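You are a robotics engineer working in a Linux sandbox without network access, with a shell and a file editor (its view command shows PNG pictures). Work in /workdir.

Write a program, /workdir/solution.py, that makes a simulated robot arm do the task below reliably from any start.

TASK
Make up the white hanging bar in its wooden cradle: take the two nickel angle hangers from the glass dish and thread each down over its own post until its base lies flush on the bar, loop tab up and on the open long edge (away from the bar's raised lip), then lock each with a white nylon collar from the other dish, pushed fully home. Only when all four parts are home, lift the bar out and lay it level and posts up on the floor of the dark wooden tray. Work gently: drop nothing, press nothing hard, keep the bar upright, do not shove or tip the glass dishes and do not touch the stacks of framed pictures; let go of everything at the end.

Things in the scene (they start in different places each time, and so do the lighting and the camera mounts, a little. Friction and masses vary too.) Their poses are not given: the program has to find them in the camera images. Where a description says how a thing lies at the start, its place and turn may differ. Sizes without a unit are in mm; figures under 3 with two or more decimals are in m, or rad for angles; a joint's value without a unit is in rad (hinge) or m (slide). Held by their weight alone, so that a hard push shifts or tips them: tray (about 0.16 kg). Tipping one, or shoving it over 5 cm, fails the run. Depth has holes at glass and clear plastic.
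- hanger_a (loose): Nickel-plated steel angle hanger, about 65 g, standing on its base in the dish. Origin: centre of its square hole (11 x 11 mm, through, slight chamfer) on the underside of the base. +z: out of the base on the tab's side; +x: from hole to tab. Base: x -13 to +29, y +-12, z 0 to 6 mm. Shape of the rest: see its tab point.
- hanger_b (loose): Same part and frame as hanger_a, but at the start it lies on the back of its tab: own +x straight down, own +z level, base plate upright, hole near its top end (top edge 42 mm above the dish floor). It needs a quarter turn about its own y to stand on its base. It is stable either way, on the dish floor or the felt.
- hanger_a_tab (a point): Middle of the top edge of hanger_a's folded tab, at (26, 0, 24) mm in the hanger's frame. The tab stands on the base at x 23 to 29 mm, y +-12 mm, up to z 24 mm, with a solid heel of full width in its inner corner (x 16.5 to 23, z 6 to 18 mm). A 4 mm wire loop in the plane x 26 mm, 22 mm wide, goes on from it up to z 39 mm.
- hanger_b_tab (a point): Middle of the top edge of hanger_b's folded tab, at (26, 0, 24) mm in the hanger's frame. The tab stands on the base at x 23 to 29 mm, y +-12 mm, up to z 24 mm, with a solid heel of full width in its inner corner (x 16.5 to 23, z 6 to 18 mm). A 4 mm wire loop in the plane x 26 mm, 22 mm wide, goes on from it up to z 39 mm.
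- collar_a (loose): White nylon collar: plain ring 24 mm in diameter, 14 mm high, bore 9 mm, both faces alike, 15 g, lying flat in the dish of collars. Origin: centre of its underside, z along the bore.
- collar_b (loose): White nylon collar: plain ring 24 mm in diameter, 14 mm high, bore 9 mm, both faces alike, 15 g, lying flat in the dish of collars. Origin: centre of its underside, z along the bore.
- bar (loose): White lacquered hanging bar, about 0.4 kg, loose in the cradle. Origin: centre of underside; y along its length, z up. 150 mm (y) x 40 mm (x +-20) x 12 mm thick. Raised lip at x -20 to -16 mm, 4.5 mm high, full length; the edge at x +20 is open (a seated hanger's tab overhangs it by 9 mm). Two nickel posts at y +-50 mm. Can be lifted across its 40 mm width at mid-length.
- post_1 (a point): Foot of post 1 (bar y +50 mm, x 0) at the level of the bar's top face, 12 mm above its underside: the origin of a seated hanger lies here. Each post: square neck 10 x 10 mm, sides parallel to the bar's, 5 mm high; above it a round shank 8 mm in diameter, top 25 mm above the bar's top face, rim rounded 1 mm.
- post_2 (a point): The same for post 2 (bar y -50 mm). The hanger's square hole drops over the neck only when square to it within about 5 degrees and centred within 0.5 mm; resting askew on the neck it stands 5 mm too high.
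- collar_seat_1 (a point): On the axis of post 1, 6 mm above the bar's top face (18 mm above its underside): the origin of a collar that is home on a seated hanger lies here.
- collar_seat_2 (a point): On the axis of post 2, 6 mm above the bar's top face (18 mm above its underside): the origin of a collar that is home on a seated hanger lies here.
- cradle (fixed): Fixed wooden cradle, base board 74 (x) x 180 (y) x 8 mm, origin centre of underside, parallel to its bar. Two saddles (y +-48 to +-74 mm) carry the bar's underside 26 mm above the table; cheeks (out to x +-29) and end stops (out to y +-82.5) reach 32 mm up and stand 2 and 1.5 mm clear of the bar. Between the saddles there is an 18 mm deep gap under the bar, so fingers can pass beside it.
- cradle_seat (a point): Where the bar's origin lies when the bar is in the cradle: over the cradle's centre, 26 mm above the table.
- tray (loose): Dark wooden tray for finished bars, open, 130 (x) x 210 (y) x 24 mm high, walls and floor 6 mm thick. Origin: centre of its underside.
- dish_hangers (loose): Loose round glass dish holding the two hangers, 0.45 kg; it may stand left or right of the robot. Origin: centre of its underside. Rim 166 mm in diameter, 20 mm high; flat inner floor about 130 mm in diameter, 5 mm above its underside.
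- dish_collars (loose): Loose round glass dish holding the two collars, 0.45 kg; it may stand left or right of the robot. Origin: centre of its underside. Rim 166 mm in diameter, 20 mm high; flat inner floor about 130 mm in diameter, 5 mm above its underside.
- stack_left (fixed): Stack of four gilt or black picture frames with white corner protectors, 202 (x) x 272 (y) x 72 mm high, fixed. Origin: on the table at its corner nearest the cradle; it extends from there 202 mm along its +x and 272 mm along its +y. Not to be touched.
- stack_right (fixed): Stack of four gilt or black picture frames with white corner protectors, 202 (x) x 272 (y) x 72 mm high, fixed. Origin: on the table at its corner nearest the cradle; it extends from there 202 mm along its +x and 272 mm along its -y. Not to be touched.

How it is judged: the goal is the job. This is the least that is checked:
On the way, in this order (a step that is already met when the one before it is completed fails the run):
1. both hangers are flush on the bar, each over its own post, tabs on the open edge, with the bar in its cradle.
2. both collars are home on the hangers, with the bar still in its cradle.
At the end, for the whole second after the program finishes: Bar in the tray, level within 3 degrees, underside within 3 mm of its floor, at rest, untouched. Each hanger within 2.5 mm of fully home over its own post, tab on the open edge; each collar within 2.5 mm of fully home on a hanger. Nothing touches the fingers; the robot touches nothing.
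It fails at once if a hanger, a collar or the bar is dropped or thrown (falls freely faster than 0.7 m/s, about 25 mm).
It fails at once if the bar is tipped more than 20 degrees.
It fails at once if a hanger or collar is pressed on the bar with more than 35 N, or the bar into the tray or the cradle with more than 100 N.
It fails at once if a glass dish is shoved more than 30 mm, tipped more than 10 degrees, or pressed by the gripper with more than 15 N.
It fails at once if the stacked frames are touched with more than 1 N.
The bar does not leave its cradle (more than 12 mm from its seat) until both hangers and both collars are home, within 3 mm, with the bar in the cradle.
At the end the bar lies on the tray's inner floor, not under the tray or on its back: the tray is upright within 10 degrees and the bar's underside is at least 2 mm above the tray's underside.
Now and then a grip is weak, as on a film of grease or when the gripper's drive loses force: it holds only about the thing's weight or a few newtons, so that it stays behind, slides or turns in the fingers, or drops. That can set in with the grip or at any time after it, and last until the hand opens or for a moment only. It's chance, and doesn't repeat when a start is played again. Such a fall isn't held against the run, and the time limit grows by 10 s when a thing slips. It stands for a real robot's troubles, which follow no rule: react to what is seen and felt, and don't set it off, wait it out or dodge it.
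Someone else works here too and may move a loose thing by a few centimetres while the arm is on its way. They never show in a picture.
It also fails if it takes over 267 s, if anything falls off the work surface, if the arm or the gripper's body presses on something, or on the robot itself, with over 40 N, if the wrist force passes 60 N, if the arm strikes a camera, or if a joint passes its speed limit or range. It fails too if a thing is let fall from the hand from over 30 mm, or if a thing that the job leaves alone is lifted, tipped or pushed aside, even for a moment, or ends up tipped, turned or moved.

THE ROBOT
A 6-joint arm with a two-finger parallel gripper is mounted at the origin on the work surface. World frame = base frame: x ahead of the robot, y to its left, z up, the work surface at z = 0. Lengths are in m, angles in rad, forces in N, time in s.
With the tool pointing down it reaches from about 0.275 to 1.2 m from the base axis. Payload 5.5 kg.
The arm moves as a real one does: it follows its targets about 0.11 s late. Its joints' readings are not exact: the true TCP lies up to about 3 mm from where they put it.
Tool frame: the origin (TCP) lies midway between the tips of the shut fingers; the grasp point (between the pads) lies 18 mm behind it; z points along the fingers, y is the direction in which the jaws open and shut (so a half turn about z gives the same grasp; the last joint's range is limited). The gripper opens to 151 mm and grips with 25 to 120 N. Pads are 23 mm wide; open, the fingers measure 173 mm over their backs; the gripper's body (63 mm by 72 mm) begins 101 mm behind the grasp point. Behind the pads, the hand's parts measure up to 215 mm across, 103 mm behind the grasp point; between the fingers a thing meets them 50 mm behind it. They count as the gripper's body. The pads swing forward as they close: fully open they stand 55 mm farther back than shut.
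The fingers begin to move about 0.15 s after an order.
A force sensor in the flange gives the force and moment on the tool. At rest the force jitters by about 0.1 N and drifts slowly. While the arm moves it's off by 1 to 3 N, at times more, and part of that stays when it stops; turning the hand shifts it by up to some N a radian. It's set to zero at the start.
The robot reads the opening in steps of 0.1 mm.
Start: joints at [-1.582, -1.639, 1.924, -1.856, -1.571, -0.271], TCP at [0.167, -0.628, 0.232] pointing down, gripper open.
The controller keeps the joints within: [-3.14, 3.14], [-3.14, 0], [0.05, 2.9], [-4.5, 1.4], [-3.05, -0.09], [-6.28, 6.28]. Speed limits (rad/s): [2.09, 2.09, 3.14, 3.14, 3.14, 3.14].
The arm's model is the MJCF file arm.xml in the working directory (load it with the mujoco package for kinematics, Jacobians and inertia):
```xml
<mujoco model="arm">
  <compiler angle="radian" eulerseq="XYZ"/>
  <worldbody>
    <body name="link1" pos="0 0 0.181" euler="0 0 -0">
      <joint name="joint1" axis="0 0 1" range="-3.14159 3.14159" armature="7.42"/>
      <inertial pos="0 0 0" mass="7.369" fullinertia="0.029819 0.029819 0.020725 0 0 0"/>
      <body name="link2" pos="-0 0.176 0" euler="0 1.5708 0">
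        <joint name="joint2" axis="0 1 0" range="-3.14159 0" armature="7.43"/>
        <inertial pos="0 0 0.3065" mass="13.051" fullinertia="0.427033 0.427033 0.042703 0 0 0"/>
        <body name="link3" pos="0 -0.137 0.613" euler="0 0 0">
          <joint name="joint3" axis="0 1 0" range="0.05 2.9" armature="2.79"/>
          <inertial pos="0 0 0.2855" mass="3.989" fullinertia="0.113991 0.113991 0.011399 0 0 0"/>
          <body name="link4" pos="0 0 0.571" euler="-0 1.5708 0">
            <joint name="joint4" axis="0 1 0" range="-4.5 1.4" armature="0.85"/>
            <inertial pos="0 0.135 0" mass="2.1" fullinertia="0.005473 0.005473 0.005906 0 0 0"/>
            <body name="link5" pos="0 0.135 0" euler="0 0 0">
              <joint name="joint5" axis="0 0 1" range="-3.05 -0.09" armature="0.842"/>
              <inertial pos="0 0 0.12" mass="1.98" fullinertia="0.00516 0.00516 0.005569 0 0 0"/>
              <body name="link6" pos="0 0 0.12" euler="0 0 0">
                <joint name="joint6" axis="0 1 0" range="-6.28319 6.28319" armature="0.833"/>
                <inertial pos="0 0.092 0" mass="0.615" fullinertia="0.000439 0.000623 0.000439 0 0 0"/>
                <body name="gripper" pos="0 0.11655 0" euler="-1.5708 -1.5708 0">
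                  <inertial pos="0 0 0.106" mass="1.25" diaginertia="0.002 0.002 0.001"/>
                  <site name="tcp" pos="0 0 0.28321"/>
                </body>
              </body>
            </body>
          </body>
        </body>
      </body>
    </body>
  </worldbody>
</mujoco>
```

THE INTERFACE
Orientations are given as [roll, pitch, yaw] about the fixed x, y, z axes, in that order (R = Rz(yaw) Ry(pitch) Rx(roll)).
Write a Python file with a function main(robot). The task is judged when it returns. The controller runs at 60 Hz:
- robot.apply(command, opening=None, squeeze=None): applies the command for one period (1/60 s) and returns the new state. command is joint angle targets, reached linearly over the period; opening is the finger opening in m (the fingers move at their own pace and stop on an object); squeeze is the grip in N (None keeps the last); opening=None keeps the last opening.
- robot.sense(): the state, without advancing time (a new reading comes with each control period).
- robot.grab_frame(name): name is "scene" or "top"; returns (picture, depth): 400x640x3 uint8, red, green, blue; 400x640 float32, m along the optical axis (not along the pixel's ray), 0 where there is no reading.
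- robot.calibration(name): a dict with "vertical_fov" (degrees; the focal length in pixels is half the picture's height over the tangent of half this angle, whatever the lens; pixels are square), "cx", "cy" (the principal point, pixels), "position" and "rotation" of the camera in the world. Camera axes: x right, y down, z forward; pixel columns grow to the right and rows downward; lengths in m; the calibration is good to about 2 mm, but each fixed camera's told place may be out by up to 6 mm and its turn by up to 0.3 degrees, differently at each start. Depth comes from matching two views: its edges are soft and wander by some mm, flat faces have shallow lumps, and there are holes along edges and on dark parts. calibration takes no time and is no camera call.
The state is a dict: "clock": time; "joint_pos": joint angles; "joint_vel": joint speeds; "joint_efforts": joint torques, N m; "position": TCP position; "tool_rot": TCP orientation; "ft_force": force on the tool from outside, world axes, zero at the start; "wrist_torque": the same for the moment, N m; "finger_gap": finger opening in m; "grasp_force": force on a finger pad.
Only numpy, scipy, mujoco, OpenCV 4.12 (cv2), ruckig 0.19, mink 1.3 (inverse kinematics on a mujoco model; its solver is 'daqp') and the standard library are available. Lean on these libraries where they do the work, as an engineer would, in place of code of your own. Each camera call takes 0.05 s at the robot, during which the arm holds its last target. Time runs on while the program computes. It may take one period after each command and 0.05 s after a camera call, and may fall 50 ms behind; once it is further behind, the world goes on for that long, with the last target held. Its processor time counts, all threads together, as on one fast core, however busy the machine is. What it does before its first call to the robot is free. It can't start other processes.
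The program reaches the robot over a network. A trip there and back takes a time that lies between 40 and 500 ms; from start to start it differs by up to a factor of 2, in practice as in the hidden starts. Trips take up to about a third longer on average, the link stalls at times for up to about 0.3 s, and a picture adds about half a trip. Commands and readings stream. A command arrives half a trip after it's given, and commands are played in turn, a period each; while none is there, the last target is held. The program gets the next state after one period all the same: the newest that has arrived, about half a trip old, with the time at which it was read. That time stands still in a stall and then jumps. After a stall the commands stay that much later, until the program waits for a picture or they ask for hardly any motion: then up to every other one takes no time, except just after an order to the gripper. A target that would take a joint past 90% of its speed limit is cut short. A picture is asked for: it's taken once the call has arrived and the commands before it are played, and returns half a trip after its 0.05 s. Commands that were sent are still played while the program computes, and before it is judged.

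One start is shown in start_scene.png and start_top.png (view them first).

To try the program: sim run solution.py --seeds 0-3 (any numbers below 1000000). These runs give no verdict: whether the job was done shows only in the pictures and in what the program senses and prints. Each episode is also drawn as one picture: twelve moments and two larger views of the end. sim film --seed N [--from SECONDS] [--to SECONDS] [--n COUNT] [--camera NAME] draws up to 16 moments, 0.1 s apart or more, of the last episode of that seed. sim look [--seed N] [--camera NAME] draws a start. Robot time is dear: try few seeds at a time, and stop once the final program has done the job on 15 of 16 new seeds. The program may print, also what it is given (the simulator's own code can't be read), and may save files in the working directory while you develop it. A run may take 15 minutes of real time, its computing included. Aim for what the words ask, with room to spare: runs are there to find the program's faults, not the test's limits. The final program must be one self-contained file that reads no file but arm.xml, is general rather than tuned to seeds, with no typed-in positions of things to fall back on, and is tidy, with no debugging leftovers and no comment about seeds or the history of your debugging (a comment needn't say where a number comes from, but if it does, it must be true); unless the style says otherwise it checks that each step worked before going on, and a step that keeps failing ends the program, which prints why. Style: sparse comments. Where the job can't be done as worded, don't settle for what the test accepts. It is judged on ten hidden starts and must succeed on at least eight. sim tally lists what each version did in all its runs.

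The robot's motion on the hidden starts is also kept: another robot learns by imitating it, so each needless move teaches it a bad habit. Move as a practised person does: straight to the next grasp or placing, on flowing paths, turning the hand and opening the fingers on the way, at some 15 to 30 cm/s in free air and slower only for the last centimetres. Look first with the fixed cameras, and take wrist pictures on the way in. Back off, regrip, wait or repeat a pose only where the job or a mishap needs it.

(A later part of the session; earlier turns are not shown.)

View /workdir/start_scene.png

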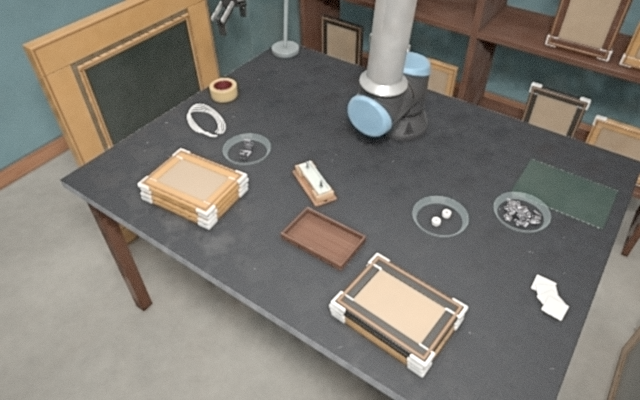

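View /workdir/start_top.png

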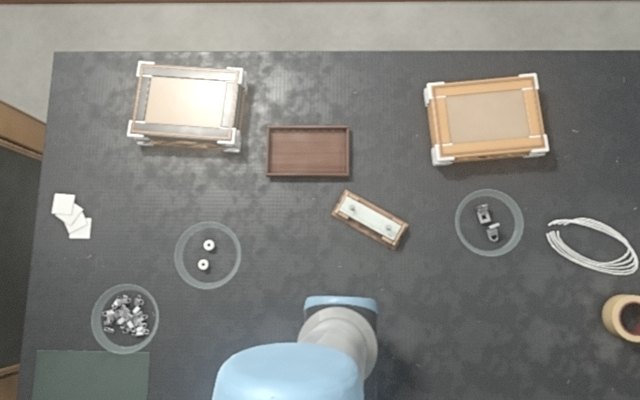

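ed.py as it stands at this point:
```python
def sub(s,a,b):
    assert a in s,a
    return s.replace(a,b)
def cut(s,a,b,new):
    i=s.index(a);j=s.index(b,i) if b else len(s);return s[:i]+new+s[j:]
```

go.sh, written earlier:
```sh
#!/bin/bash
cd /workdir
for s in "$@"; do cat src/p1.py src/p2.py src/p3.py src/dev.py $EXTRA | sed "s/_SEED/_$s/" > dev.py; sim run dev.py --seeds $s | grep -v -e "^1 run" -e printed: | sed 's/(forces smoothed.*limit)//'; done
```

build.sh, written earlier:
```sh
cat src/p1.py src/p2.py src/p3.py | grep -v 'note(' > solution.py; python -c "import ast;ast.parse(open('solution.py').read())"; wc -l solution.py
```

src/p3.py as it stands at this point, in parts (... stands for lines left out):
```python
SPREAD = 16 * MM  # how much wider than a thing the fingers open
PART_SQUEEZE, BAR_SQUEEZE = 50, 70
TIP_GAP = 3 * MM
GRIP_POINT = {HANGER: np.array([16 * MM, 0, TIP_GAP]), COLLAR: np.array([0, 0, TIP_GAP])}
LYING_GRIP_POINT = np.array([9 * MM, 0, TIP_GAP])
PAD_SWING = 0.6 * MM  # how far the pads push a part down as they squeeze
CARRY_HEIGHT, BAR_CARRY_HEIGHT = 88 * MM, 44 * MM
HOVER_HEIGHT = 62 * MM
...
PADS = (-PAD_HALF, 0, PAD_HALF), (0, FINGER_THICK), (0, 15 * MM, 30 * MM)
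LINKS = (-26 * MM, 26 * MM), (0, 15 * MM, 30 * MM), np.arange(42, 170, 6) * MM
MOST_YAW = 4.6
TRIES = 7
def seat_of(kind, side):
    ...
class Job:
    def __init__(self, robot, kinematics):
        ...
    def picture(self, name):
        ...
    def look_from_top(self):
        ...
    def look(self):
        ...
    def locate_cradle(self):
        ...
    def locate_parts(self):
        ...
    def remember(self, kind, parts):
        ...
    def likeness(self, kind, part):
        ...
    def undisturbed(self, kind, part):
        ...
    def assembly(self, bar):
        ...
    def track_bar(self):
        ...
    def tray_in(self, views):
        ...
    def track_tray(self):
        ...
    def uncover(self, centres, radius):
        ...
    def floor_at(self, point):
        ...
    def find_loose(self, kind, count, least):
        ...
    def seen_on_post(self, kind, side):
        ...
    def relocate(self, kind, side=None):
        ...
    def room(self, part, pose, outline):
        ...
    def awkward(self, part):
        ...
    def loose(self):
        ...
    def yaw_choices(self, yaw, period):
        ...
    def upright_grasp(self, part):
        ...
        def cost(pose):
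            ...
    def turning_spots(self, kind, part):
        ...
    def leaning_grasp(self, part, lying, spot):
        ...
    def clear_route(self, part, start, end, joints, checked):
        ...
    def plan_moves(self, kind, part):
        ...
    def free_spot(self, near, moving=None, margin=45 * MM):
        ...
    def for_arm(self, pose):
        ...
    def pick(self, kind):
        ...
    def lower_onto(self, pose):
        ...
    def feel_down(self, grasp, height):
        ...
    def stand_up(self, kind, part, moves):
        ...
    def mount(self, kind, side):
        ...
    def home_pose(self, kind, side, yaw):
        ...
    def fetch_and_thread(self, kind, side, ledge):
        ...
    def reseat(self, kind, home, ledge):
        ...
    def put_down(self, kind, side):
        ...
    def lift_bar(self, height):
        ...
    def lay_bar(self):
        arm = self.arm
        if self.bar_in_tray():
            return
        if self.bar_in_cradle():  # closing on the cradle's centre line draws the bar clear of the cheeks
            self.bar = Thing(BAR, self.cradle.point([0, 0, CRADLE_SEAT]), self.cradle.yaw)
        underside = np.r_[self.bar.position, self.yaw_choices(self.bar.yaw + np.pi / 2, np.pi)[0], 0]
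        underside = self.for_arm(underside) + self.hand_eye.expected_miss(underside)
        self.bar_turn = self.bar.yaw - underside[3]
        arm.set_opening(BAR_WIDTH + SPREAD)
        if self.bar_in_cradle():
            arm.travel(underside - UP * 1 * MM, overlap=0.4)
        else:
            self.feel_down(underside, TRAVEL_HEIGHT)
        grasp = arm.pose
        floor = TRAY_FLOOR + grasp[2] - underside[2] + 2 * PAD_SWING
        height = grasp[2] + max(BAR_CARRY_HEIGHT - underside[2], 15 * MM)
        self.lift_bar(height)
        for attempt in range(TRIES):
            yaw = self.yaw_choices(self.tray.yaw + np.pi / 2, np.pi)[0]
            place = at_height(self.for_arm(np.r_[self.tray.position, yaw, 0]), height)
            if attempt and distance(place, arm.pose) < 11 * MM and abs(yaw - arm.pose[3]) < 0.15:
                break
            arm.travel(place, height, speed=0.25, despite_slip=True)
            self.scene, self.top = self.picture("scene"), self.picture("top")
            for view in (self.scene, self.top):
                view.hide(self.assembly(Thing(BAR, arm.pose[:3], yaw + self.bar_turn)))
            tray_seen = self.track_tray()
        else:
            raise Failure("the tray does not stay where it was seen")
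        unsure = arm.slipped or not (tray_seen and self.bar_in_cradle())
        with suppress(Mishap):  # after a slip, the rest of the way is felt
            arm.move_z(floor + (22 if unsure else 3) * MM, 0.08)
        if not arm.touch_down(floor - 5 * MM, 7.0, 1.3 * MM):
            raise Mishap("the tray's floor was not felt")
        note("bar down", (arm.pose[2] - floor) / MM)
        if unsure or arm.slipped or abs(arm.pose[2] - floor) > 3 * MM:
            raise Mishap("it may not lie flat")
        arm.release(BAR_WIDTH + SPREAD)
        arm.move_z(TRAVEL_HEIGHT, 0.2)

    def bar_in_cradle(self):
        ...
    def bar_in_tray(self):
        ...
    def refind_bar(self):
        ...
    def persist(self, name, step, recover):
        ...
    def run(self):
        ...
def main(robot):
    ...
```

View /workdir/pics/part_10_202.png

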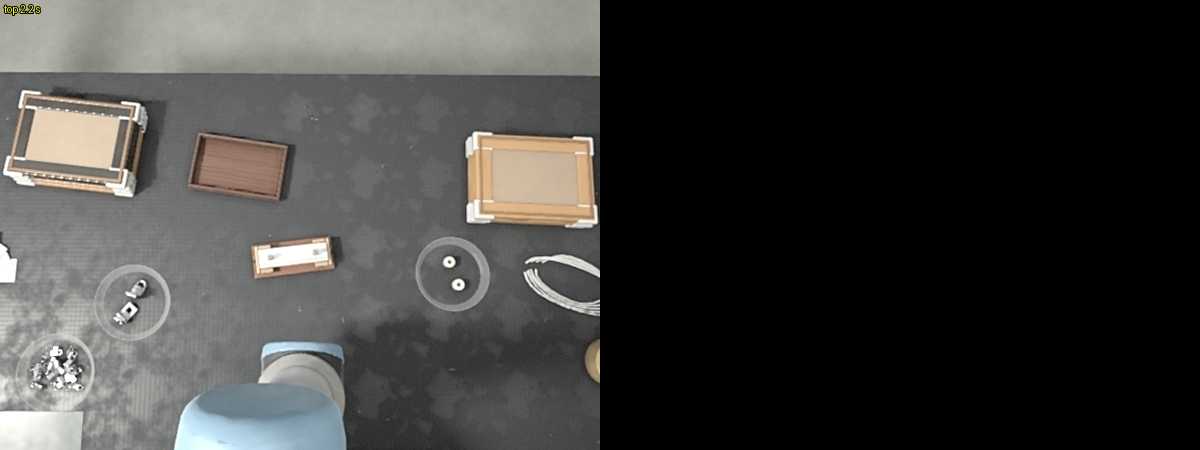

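```bash
cd /workdir && python - <<'E'
from ed import *
s=open('src/p3.py').read()
s=sub(s,"""        underside = np.r_[self.bar.position, self.yaw_choices(self.bar.yaw + np.pi / 2, np.pi)[0], 0]
""","""        yaws = self.yaw_choices(self.bar.yaw + np.pi / 2, np.pi)
        note("bar yaws", yaws, arm.pose[3], self.bar.yaw, self.tray.yaw)
        underside = np.r_[self.bar.position, min(yaws, key=lambda y: abs(y - arm.pose[3]) + 0.2 * abs(y)), 0]
""")
s=sub(s,"""            yaw = self.yaw_choices(self.tray.yaw + np.pi / 2, np.pi)[0]
""","""            yaw = arm.pose[3] + wrap(self.tray.yaw + np.pi / 2 - arm.pose[3], np.pi)
""")
open('src/p3.py','w').write(s)
E
bash build.sh; ./go.sh 202 207 2>&1 | grep -v "tray \[\|likeness\|loose" | tail -50; cat ends.py
```

```text
1411 solution.py
seed 202: ran (63.29 s, 1.37 s of it while the program computed)
  peaks : {'wrist_N': 13.65, 'joint_speed': 0.63}
    10.7 thread 51.2
    13.5   stuck 4.9
    15.4 seated: miss [ 0.79 -0.44  0.05] aim [0. 0.]
    24.0 stood at [2.24] [-3.55 -0.52] [-3.55  1.05]
    28.4 thread 50.7
    31.3   stuck 4.8
    33.9 seated: miss [-0.42  0.33  0.06] aim [-0.04 -0.25]
    40.8 thread 50.6
    43.7 seated: miss [ 0.46 -0.12  0.05] aim [0.05 0.03]
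    50.3 thread 50.6
    53.4 seated: miss [ 0.27 -0.18  0.15] aim [0.02 0.  ]
    53.7 bar yaws [np.float64(-4.591420087852823), np.float64(-1.44982743426303), np.float64(1.6917652193267632)] -3.0352255312685252 0.12096889253186591 -0.17453292519943292
    60.6 bar down 0.19879621219346527
    The bar is made up and lies in the tray.
seed 202 drawn, picture: /workdir/pics/film_97_202.png
seed 207: ran (57.61 s, 1.48 s of it while the program computed)
  peaks : {'wrist_N': 14.58, 'joint_speed': 0.63}; upsets: ['tray was moved 16 mm at 3.8 s']
    10.3 thread 50.4
    13.9 seated: miss [ 0.2  -0.09  0.26] aim [0. 0.]
    22.4 stood at [1.87] [-4.49 -0.52] [-4.49  1.05]
    26.8 thread 50.5
    30.4 seated: miss [ 0.03 -0.03  0.26] aim [0. 0.]
    36.5 thread 50.6
    39.4 seated: miss [ 0.25 -0.11  0.24] aim [0. 0.]
    45.5 thread 50.6
    48.2 seated: miss [ 0.26 -0.13  0.27] aim [0. 0.]
    48.5 bar yaws [np.float64(-4.53761428151032), np.float64(-1.3960216279205273), np.float64(1.7455710256692658)] -2.98022900444432 0.17477469887436886 -0.08726646259971647
    55.0 bar down 0.30524685782764777
    The bar is made up and lies in the tray.
seed 207 drawn, picture: /workdir/pics/film_98_207.png
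import cv2,glob,numpy as np,sys
O=[]
for s in range(200,216):
    a=cv2.imread(sorted(glob.glob('pics/film_*_%d.png'%s))[-1])[675:,600:];f=a.astype(float);b,g,r=cv2.split(f)
    m=((r-g>12)&(r-g>1.3*(g-b))&(r<170)).astype(np.float32);m[:170]=0;m[340:]=0;m[:,:170]=0;m[:,400:]=0
    y,x=np.unravel_index(cv2.blur(m,(70,45)).argmax(),m.shape);c=cv2.resize(a[y-48:y+37,x-55:x+55],None,fx=4,fy=4,interpolation=2);cv2.putText(c,str(s),(5,20),0,.7,(0,255,255),2);O.append(c)
cv2.imwrite('a.png',np.vstack([np.hstack(O[i:i+4]) for i in range(0,16,4)]))
```

```bash
cd /workdir && sim run solution.py --seeds 300-307 2>&1
```

```text
seed 300: ran (83.95 s, 1.93 s of it while the program computed)
  peaks (forces smoothed over 0.04 s; joint_speed as a share of its limit): {'wrist_N': 12.79, 'joint_speed': 0.63}; upsets: ['tray was moved 15 mm at 4.1 s']
  printed:
    second hanger: it slipped in the fingers
    second hanger: it slipped in the fingers
    The bar is made up and lies in the tray.
seed 301: ran (78.76 s, 1.32 s of it while the program computed)
  peaks (forces smoothed over 0.04 s; joint_speed as a share of its limit): {'wrist_N': 28.15, 'joint_speed': 0.63}; upsets: ['tray was moved 23 mm at 6.7 s']
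  printed:
    The bar is made up and lies in the tray.
seed 302: ran (57.49 s, 1.28 s of it while the program computed)
  peaks (forces smoothed over 0.04 s; joint_speed as a share of its limit): {'wrist_N': 14.44, 'joint_speed': 0.64}; upsets: ['tray was moved 35 mm at 6.8 s']
  printed:
    The bar is made up and lies in the tray.
seed 303: ran (78.29 s, 2.23 s of it while the program computed)
  peaks (forces smoothed over 0.04 s; joint_speed as a share of its limit): {'wrist_N': 14.73, 'joint_speed': 0.63}
  printed:
    second hanger: it slipped in the fingers
    The bar is made up and lies in the tray.
seed 304: ran (68.29 s, 1.58 s of it while the program computed)
  peaks (forces smoothed over 0.04 s; joint_speed as a share of its limit): {'wrist_N': 11.96, 'joint_speed': 0.63}
  printed:
    first collar: it slipped in the fingers
    The bar is made up and lies in the tray.
seed 305: ran (60.45 s, 1.16 s of it while the program computed)
  peaks (forces smoothed over 0.04 s; joint_speed as a share of its limit): {'wrist_N': 13.27, 'joint_speed': 0.63}; upsets: ['tray was moved 32 mm at 6.4 s']
  printed:
    The bar is made up and lies in the tray.
seed 306: ran (76.68 s, 1.59 s of it while the program computed)
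  peaks (forces smoothed over 0.04 s; joint_speed as a share of its limit): {'wrist_N': 23.79, 'joint_speed': 0.63}; upsets: ['tray was moved 31 mm at 5.1 s']
  printed:
    first collar: it slipped in the fingers
    The bar is made up and lies in the tray.
seed 307: ran (61.46 s, 1.32 s of it while the program computed)
  peaks (forces smoothed over 0.04 s; joint_speed as a share of its limit): {'wrist_N': 13.31, 'joint_speed': 0.63}
  printed:
    The bar is made up and lies in the tray.
seed 300 drawn, picture: /workdir/pics/film_106_300.png
seed 301 drawn, picture: /workdir/pics/film_106_301.png
seed 302 drawn, picture: /workdir/pics/film_106_302.png
seed 303 drawn, picture: /workdir/pics/film_106_303.png
seed 304 drawn, picture: /workdir/pics/film_106_304.png
seed 305 drawn, picture: /workdir/pics/film_106_305.png
seed 306 drawn, picture: /workdir/pics/film_106_306.png
seed 307 drawn, picture: /workdir/pics/film_106_307.png
8 run
```

View /workdir/pics/film_106_301.png

```bash
cd /workdir && grep -n "class Arm" src/p2.py && sed -n '/class Arm/,$p' src/p2.py
```

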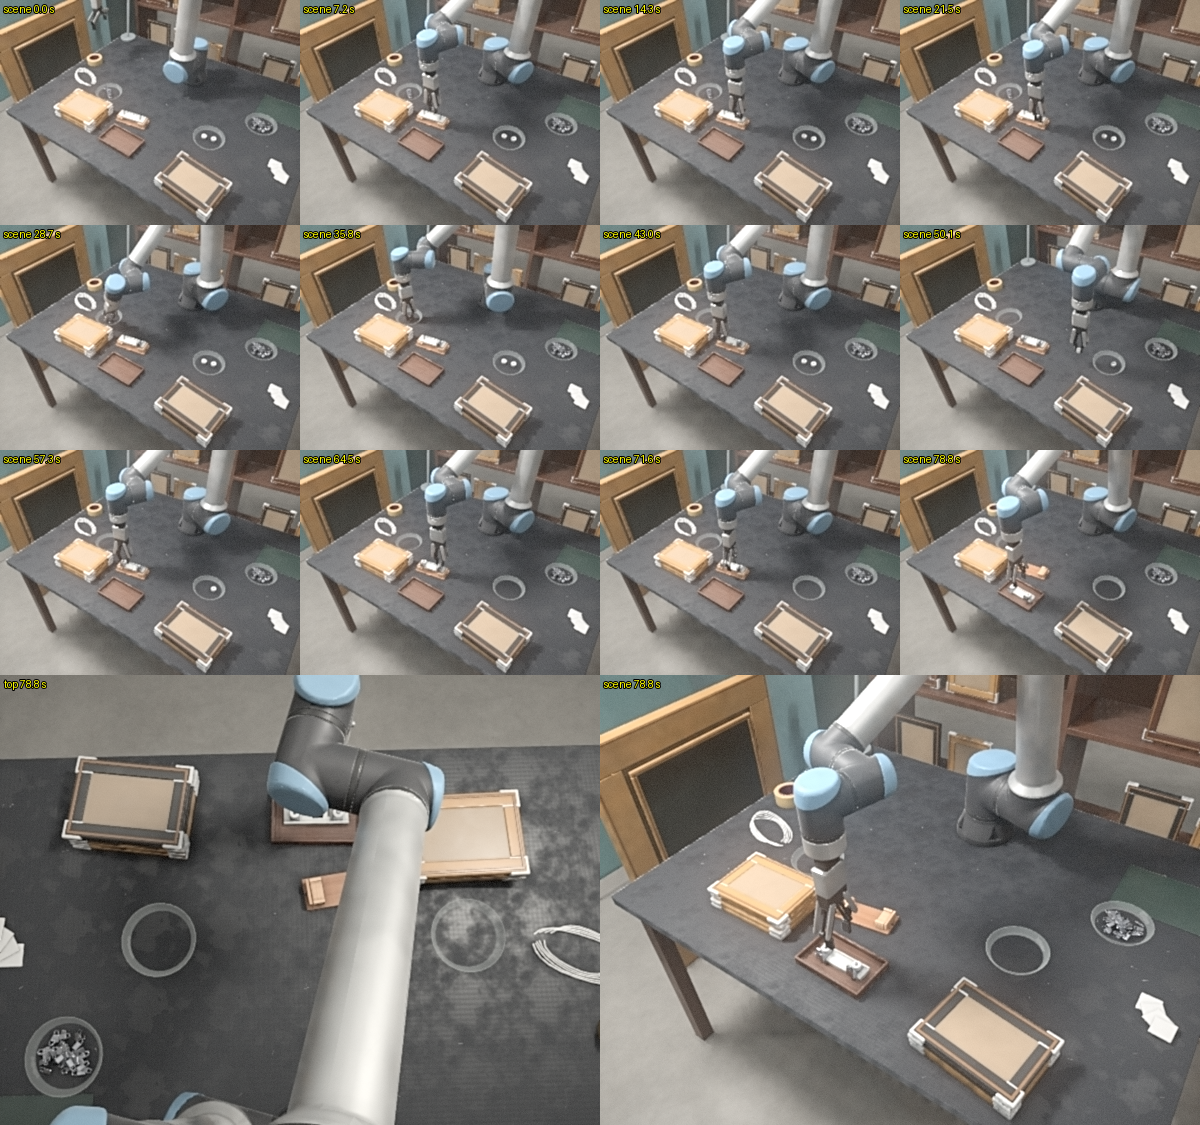

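```text
179:class Arm:
class Arm:
    def __init__(self, robot, kinematics):
        self.robot, self.kinematics = robot, kinematics
        self.state = robot.sense()
        self.joints = np.array(self.state["joint_pos"])
        self.pose = np.r_[self.state["position"], self.state["tool_rot"][2], 0.0]
        self.history = deque([self.state] * 12, maxlen=12)
        self.force_zero = np.zeros(3)
        self.orders = deque()
        self.held_width, self.squeeze, self.firm_at = 0.0, 0.0, 0.0
        self.slipped, self.most_load = False, np.inf

    @property
    def position(self):
        return self.state["position"]

    @property
    def gap(self):
        return self.state["finger_gap"]

    @property
    def force(self):
        return self.recent("ft_force", 3).mean(0) - self.force_zero

    @property
    def holding(self):
        return self.held_width > 0 and -9 * MM < self.gap - self.held_width < 3 * MM

    def recent(self, key, count):
        return np.array([state[key] for state in self.history][-count:])

    def step(self, pose):
        joints = self.kinematics.solve(pose, self.joints)
        if joints is None:
            raise Failure("a pose is out of the arm's reach")
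        self.pose, self.joints = pose, joints
        self.state = self.robot.apply(joints, **(self.orders.popleft() if self.orders else {}))
        if self.state["clock"] > self.history[-1]["clock"]:
            self.history.append(self.state)
        if self.held_width:
            if self.state["grasp_force"] > 0.9 * self.squeeze:
                self.firm_at = 0.0
            due = self.squeeze if self.state["clock"] > self.firm_at else LEAST_SQUEEZE
            if not self.slipped and self.state["grasp_force"] < 0.75 * due: note("WEAK", self.state["grasp_force"])
            self.slipped |= self.state["grasp_force"] < 0.75 * due or not self.holding

    def wait_for(self, done, seconds, yielding=False):
        """Stay until done() is true; a yielding hand gives way sideways to what pushes it."""
        for _ in range(round(seconds / DT)):
            self.step(self.pose + yielding * 0.3 * np.r_[self.position[:2] - self.pose[:2], 0, 0, 0])
            if done():
                return True
        return False

    def settled(self):
        positions = self.recent("position", 5)
        return np.ptp(positions, axis=0).max() < 0.15 * MM and abs(positions - self.pose[:3]).max() < 1 * MM

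    def tare(self):
        self.wait_for(self.settled, 1.2)
        self.force_zero = self.recent("ft_force", 5).mean(0)

    def set_opening(self, opening):
        self.orders = deque([{"opening": opening, "squeeze": LEAST_SQUEEZE}])
        self.held_width, self.slipped = 0.0, False

    def grip(self, width, squeeze, most_load=np.inf):
        """Close gently. The pads swing forward as they bite, so the hand gives way upwards."""
        self.set_opening(width + 1.5 * MM)
        self.follow([self.pose] * max(1, round((self.gap - width) / FINGER_SPEED / DT)))
        for bite in np.arange(-1, 4, 0.4) * MM:
            self.set_opening(width - bite)
            self.step(self.pose + UP * (bite > 0.5 * MM) * width * BITE_RISE)
        self.set_opening(0.0)
        self.wait_for(lambda: self.recent("grasp_force", 2).min() > 0.85 * LEAST_SQUEEZE, 0.8)
        if not -5 * MM < self.gap - width < 1.5 * MM:
            raise Mishap(f"the fingers closed to {self.gap / MM:.0f} mm instead of {width / MM:.0f} mm")
        self.orders.extend([{}] * 8 + [{"squeeze": squeeze}])  # firm up as it lifts off
        self.held_width, self.squeeze, self.firm_at = width, squeeze, self.state["clock"] + 1.0
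        self.most_load = most_load

    def firm_up(self):
        """Squeeze fully before lifting; False if the force does not come."""
        self.orders = deque({"squeeze": squeeze} for squeeze in np.linspace(LEAST_SQUEEZE, self.squeeze, 8))
        while self.orders:
            self.step(np.r_[self.position[:2], self.pose[2:]] + UP * self.held_width * BITE_RISE)
        firm = self.wait_for(lambda: self.state["grasp_force"] > 0.9 * self.squeeze, 0.7, yielding=True)
        return firm and not self.slipped

    def release(self, opening):
        self.set_opening(opening)
        if not self.wait_for(lambda: self.gap > opening - 10 * MM, 2.0):
            raise Failure("the fingers do not open")

    def load_rose(self):
        """A thing that has slid down the pads loads them more."""
        loads = self.recent("grasp_force", 12)
        steady = loads[0] > self.squeeze and np.ptp(loads[:4]) < 0.3
        return loads[-2:].min() > min(self.most_load, loads[0] + 2.5 if steady else np.inf)

    def follow(self, poses, despite_slip=False):
        for index, pose in enumerate(poses):
            self.step(pose)
            if self.holding and not self.slipped and self.load_rose(): note("SHIFTED", self.state["grasp_force"])
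            self.slipped |= self.holding and self.load_rose()
            if self.slipped and not (despite_slip and self.holding):
                self.brake(poses[index:], 0.0 if self.holding else 35 * MM)
                raise Mishap("it slipped in the fingers")

    def brake(self, poses, rise):
        """Slow to a stop along poses; an emptied hand rises clear of what it has dropped."""
        places = np.cumsum(np.clip(np.linspace(1, -0.7, 20), 0, 1))
        for place, share in zip(places, np.sin(np.linspace(0, np.pi / 2, 20)) ** 2):
            pose = np.array([np.interp(place, np.arange(len(poses)), column) for column in poses.T])
            self.step(pose + UP * rise * share)

    def move_z(self, z, speed=0.15):
        rise = z - self.pose[2]
        self.follow(self.pose + np.outer(progress(abs(rise) / speed), UP * rise))

    def travel(self, goal, height=TRAVEL_HEIGHT, speed=0.3, overlap=0.55, despite_slip=False):
        """Rise to height, cross over and come down on goal, all in one blended move."""
        start, end = at_height(self.pose, max(self.pose[2], height)), at_height(goal, max(goal[2], height))
        route = self.kinematics.route(start, end, self.joints)
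        if route is None:
            raise Failure("the arm has no room for the next move")
        joint_seconds = (abs(np.diff(route, axis=0)) * (len(route) - 1) / [1.2, 1.2, 1.5, 1.5, 1.5, 2.0]).max()
        length = np.linalg.norm(np.diff(between(start, end, np.linspace(0, 1, 9))[:, :3], axis=0), axis=1).sum()
        cross = between(start, end, progress(max(length / speed, joint_seconds, abs(end[4] - start[4]))))
        rise, fall = (np.outer(progress(abs(d[2]) / (0.7 * speed)), d) for d in (start - self.pose, goal - end))
        cross_at = round((1 - overlap) * len(rise))
        fall_at = max(cross_at + len(cross) - round(overlap * len(fall)), len(rise))
        ticks = np.arange(fall_at + len(fall))
        legs = (0, rise), (cross_at, cross - start), (fall_at, fall)
        self.follow(self.pose + sum(leg[np.clip(ticks - at, 0, len(leg) - 1)] * (ticks >= at)[:, None]
                                    for at, leg in legs), despite_slip)

    def sink(self, lead, speed=0.012):
        """Next target height. The arm is stiff, so force is bounded by how far the target leads it."""
        return max(self.pose[2] - speed * DT, self.position[2] - lead)

    def touch_down(self, lowest, force, lead):
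        """Lower until something pushes back with force; False if nothing does above lowest."""
        self.tare()
        for _ in range(round(15 / DT)):
            if self.force[2] > force or self.position[2] < lowest or (self.held_width and not self.holding):
                break
            if self.force[2] < 1.5:
                self.force_zero += self.force * DT  # follow the sensor's drift
            self.step(at_height(self.pose, self.sink(lead)))
        touched = self.force[2] > force
        self.step(at_height(self.pose, self.position[2]))
        return touched

    def thread(self, home, entry, ledge, neck_reach=2 * MM):
        """Lower the held part over its post; True once it is pressed home near the pose home.

        The post's top is met entry above home and its neck, if any, ledge above. Where the part
        lands on one of them it is circled outwards under light pressure until it drops.
        False means that it is on the post but not known to be home.
        """
        self.tare()
        centre, swing, angle, stuck_at = home[:2].copy(), np.zeros(2), 0.0, None
        for _ in range(round(35 / DT)):
            force, height = self.force, self.position[2] - home[2]
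            on_post = height < entry - 2.4 * MM
            if self.slipped or height < -2 * MM:
                break
            if height < SLACK and force[2] > 5.5:
                self.step(at_height(self.pose, self.position[2]))
                return True
            if stuck_at is None and force[2] > 2.5 and height > SLACK:
                stuck_at = height
                note("  stuck", round(height / MM, 1))
            elif stuck_at is not None and height < max(stuck_at - 1.2 * MM, SLACK):
                centre, swing, angle, stuck_at = centre + swing, np.zeros(2), 0.0, None

            if stuck_at is None:
                running = on_post and force[2] < 1.8 and self.pose[2] > home[2] + ledge + SLACK
                z = (self.sink(4 * MM, 0.025) if running else self.sink(0.65 * MM) if force[2] > 2.5
                     else min(self.sink(0.9 * MM), self.pose[2]))
            else:
                z = self.sink(0.4 * MM if force[2] > 1.5 else 0.6 * MM)
                pitch, speed, reach = ((0.7 * MM, 3 * MM, neck_reach) if on_post else
                                       (2.2 * MM, 6 * MM, 8 * MM) if ledge else (1.1 * MM, 5 * MM, 4.5 * MM))
                if force[2] > 2.2 and distance(self.pose, self.position) < 1.6 * MM:
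                    angle += speed * DT / (pitch / (2 * np.pi) * np.hypot(angle, 2))
                    swing = pitch * angle / (2 * np.pi) * heading(angle)
                if np.linalg.norm(swing) > reach:
                    break
            push = np.linalg.norm(force[:2])
            if push > 2:
                centre += force[:2] / push * min(push - 2, 8) * 0.25 * MM * DT
            stride = np.clip(centre + swing - self.pose[:2], -0.01 * DT, 0.01 * DT)
            self.step(np.r_[self.pose[:2] + stride, z, self.pose[3:]])
        self.step(at_height(self.pose, self.position[2]))
        if not on_post:
            raise Mishap("it slipped in the fingers" if self.slipped else "it does not go over the post")
        return False
```

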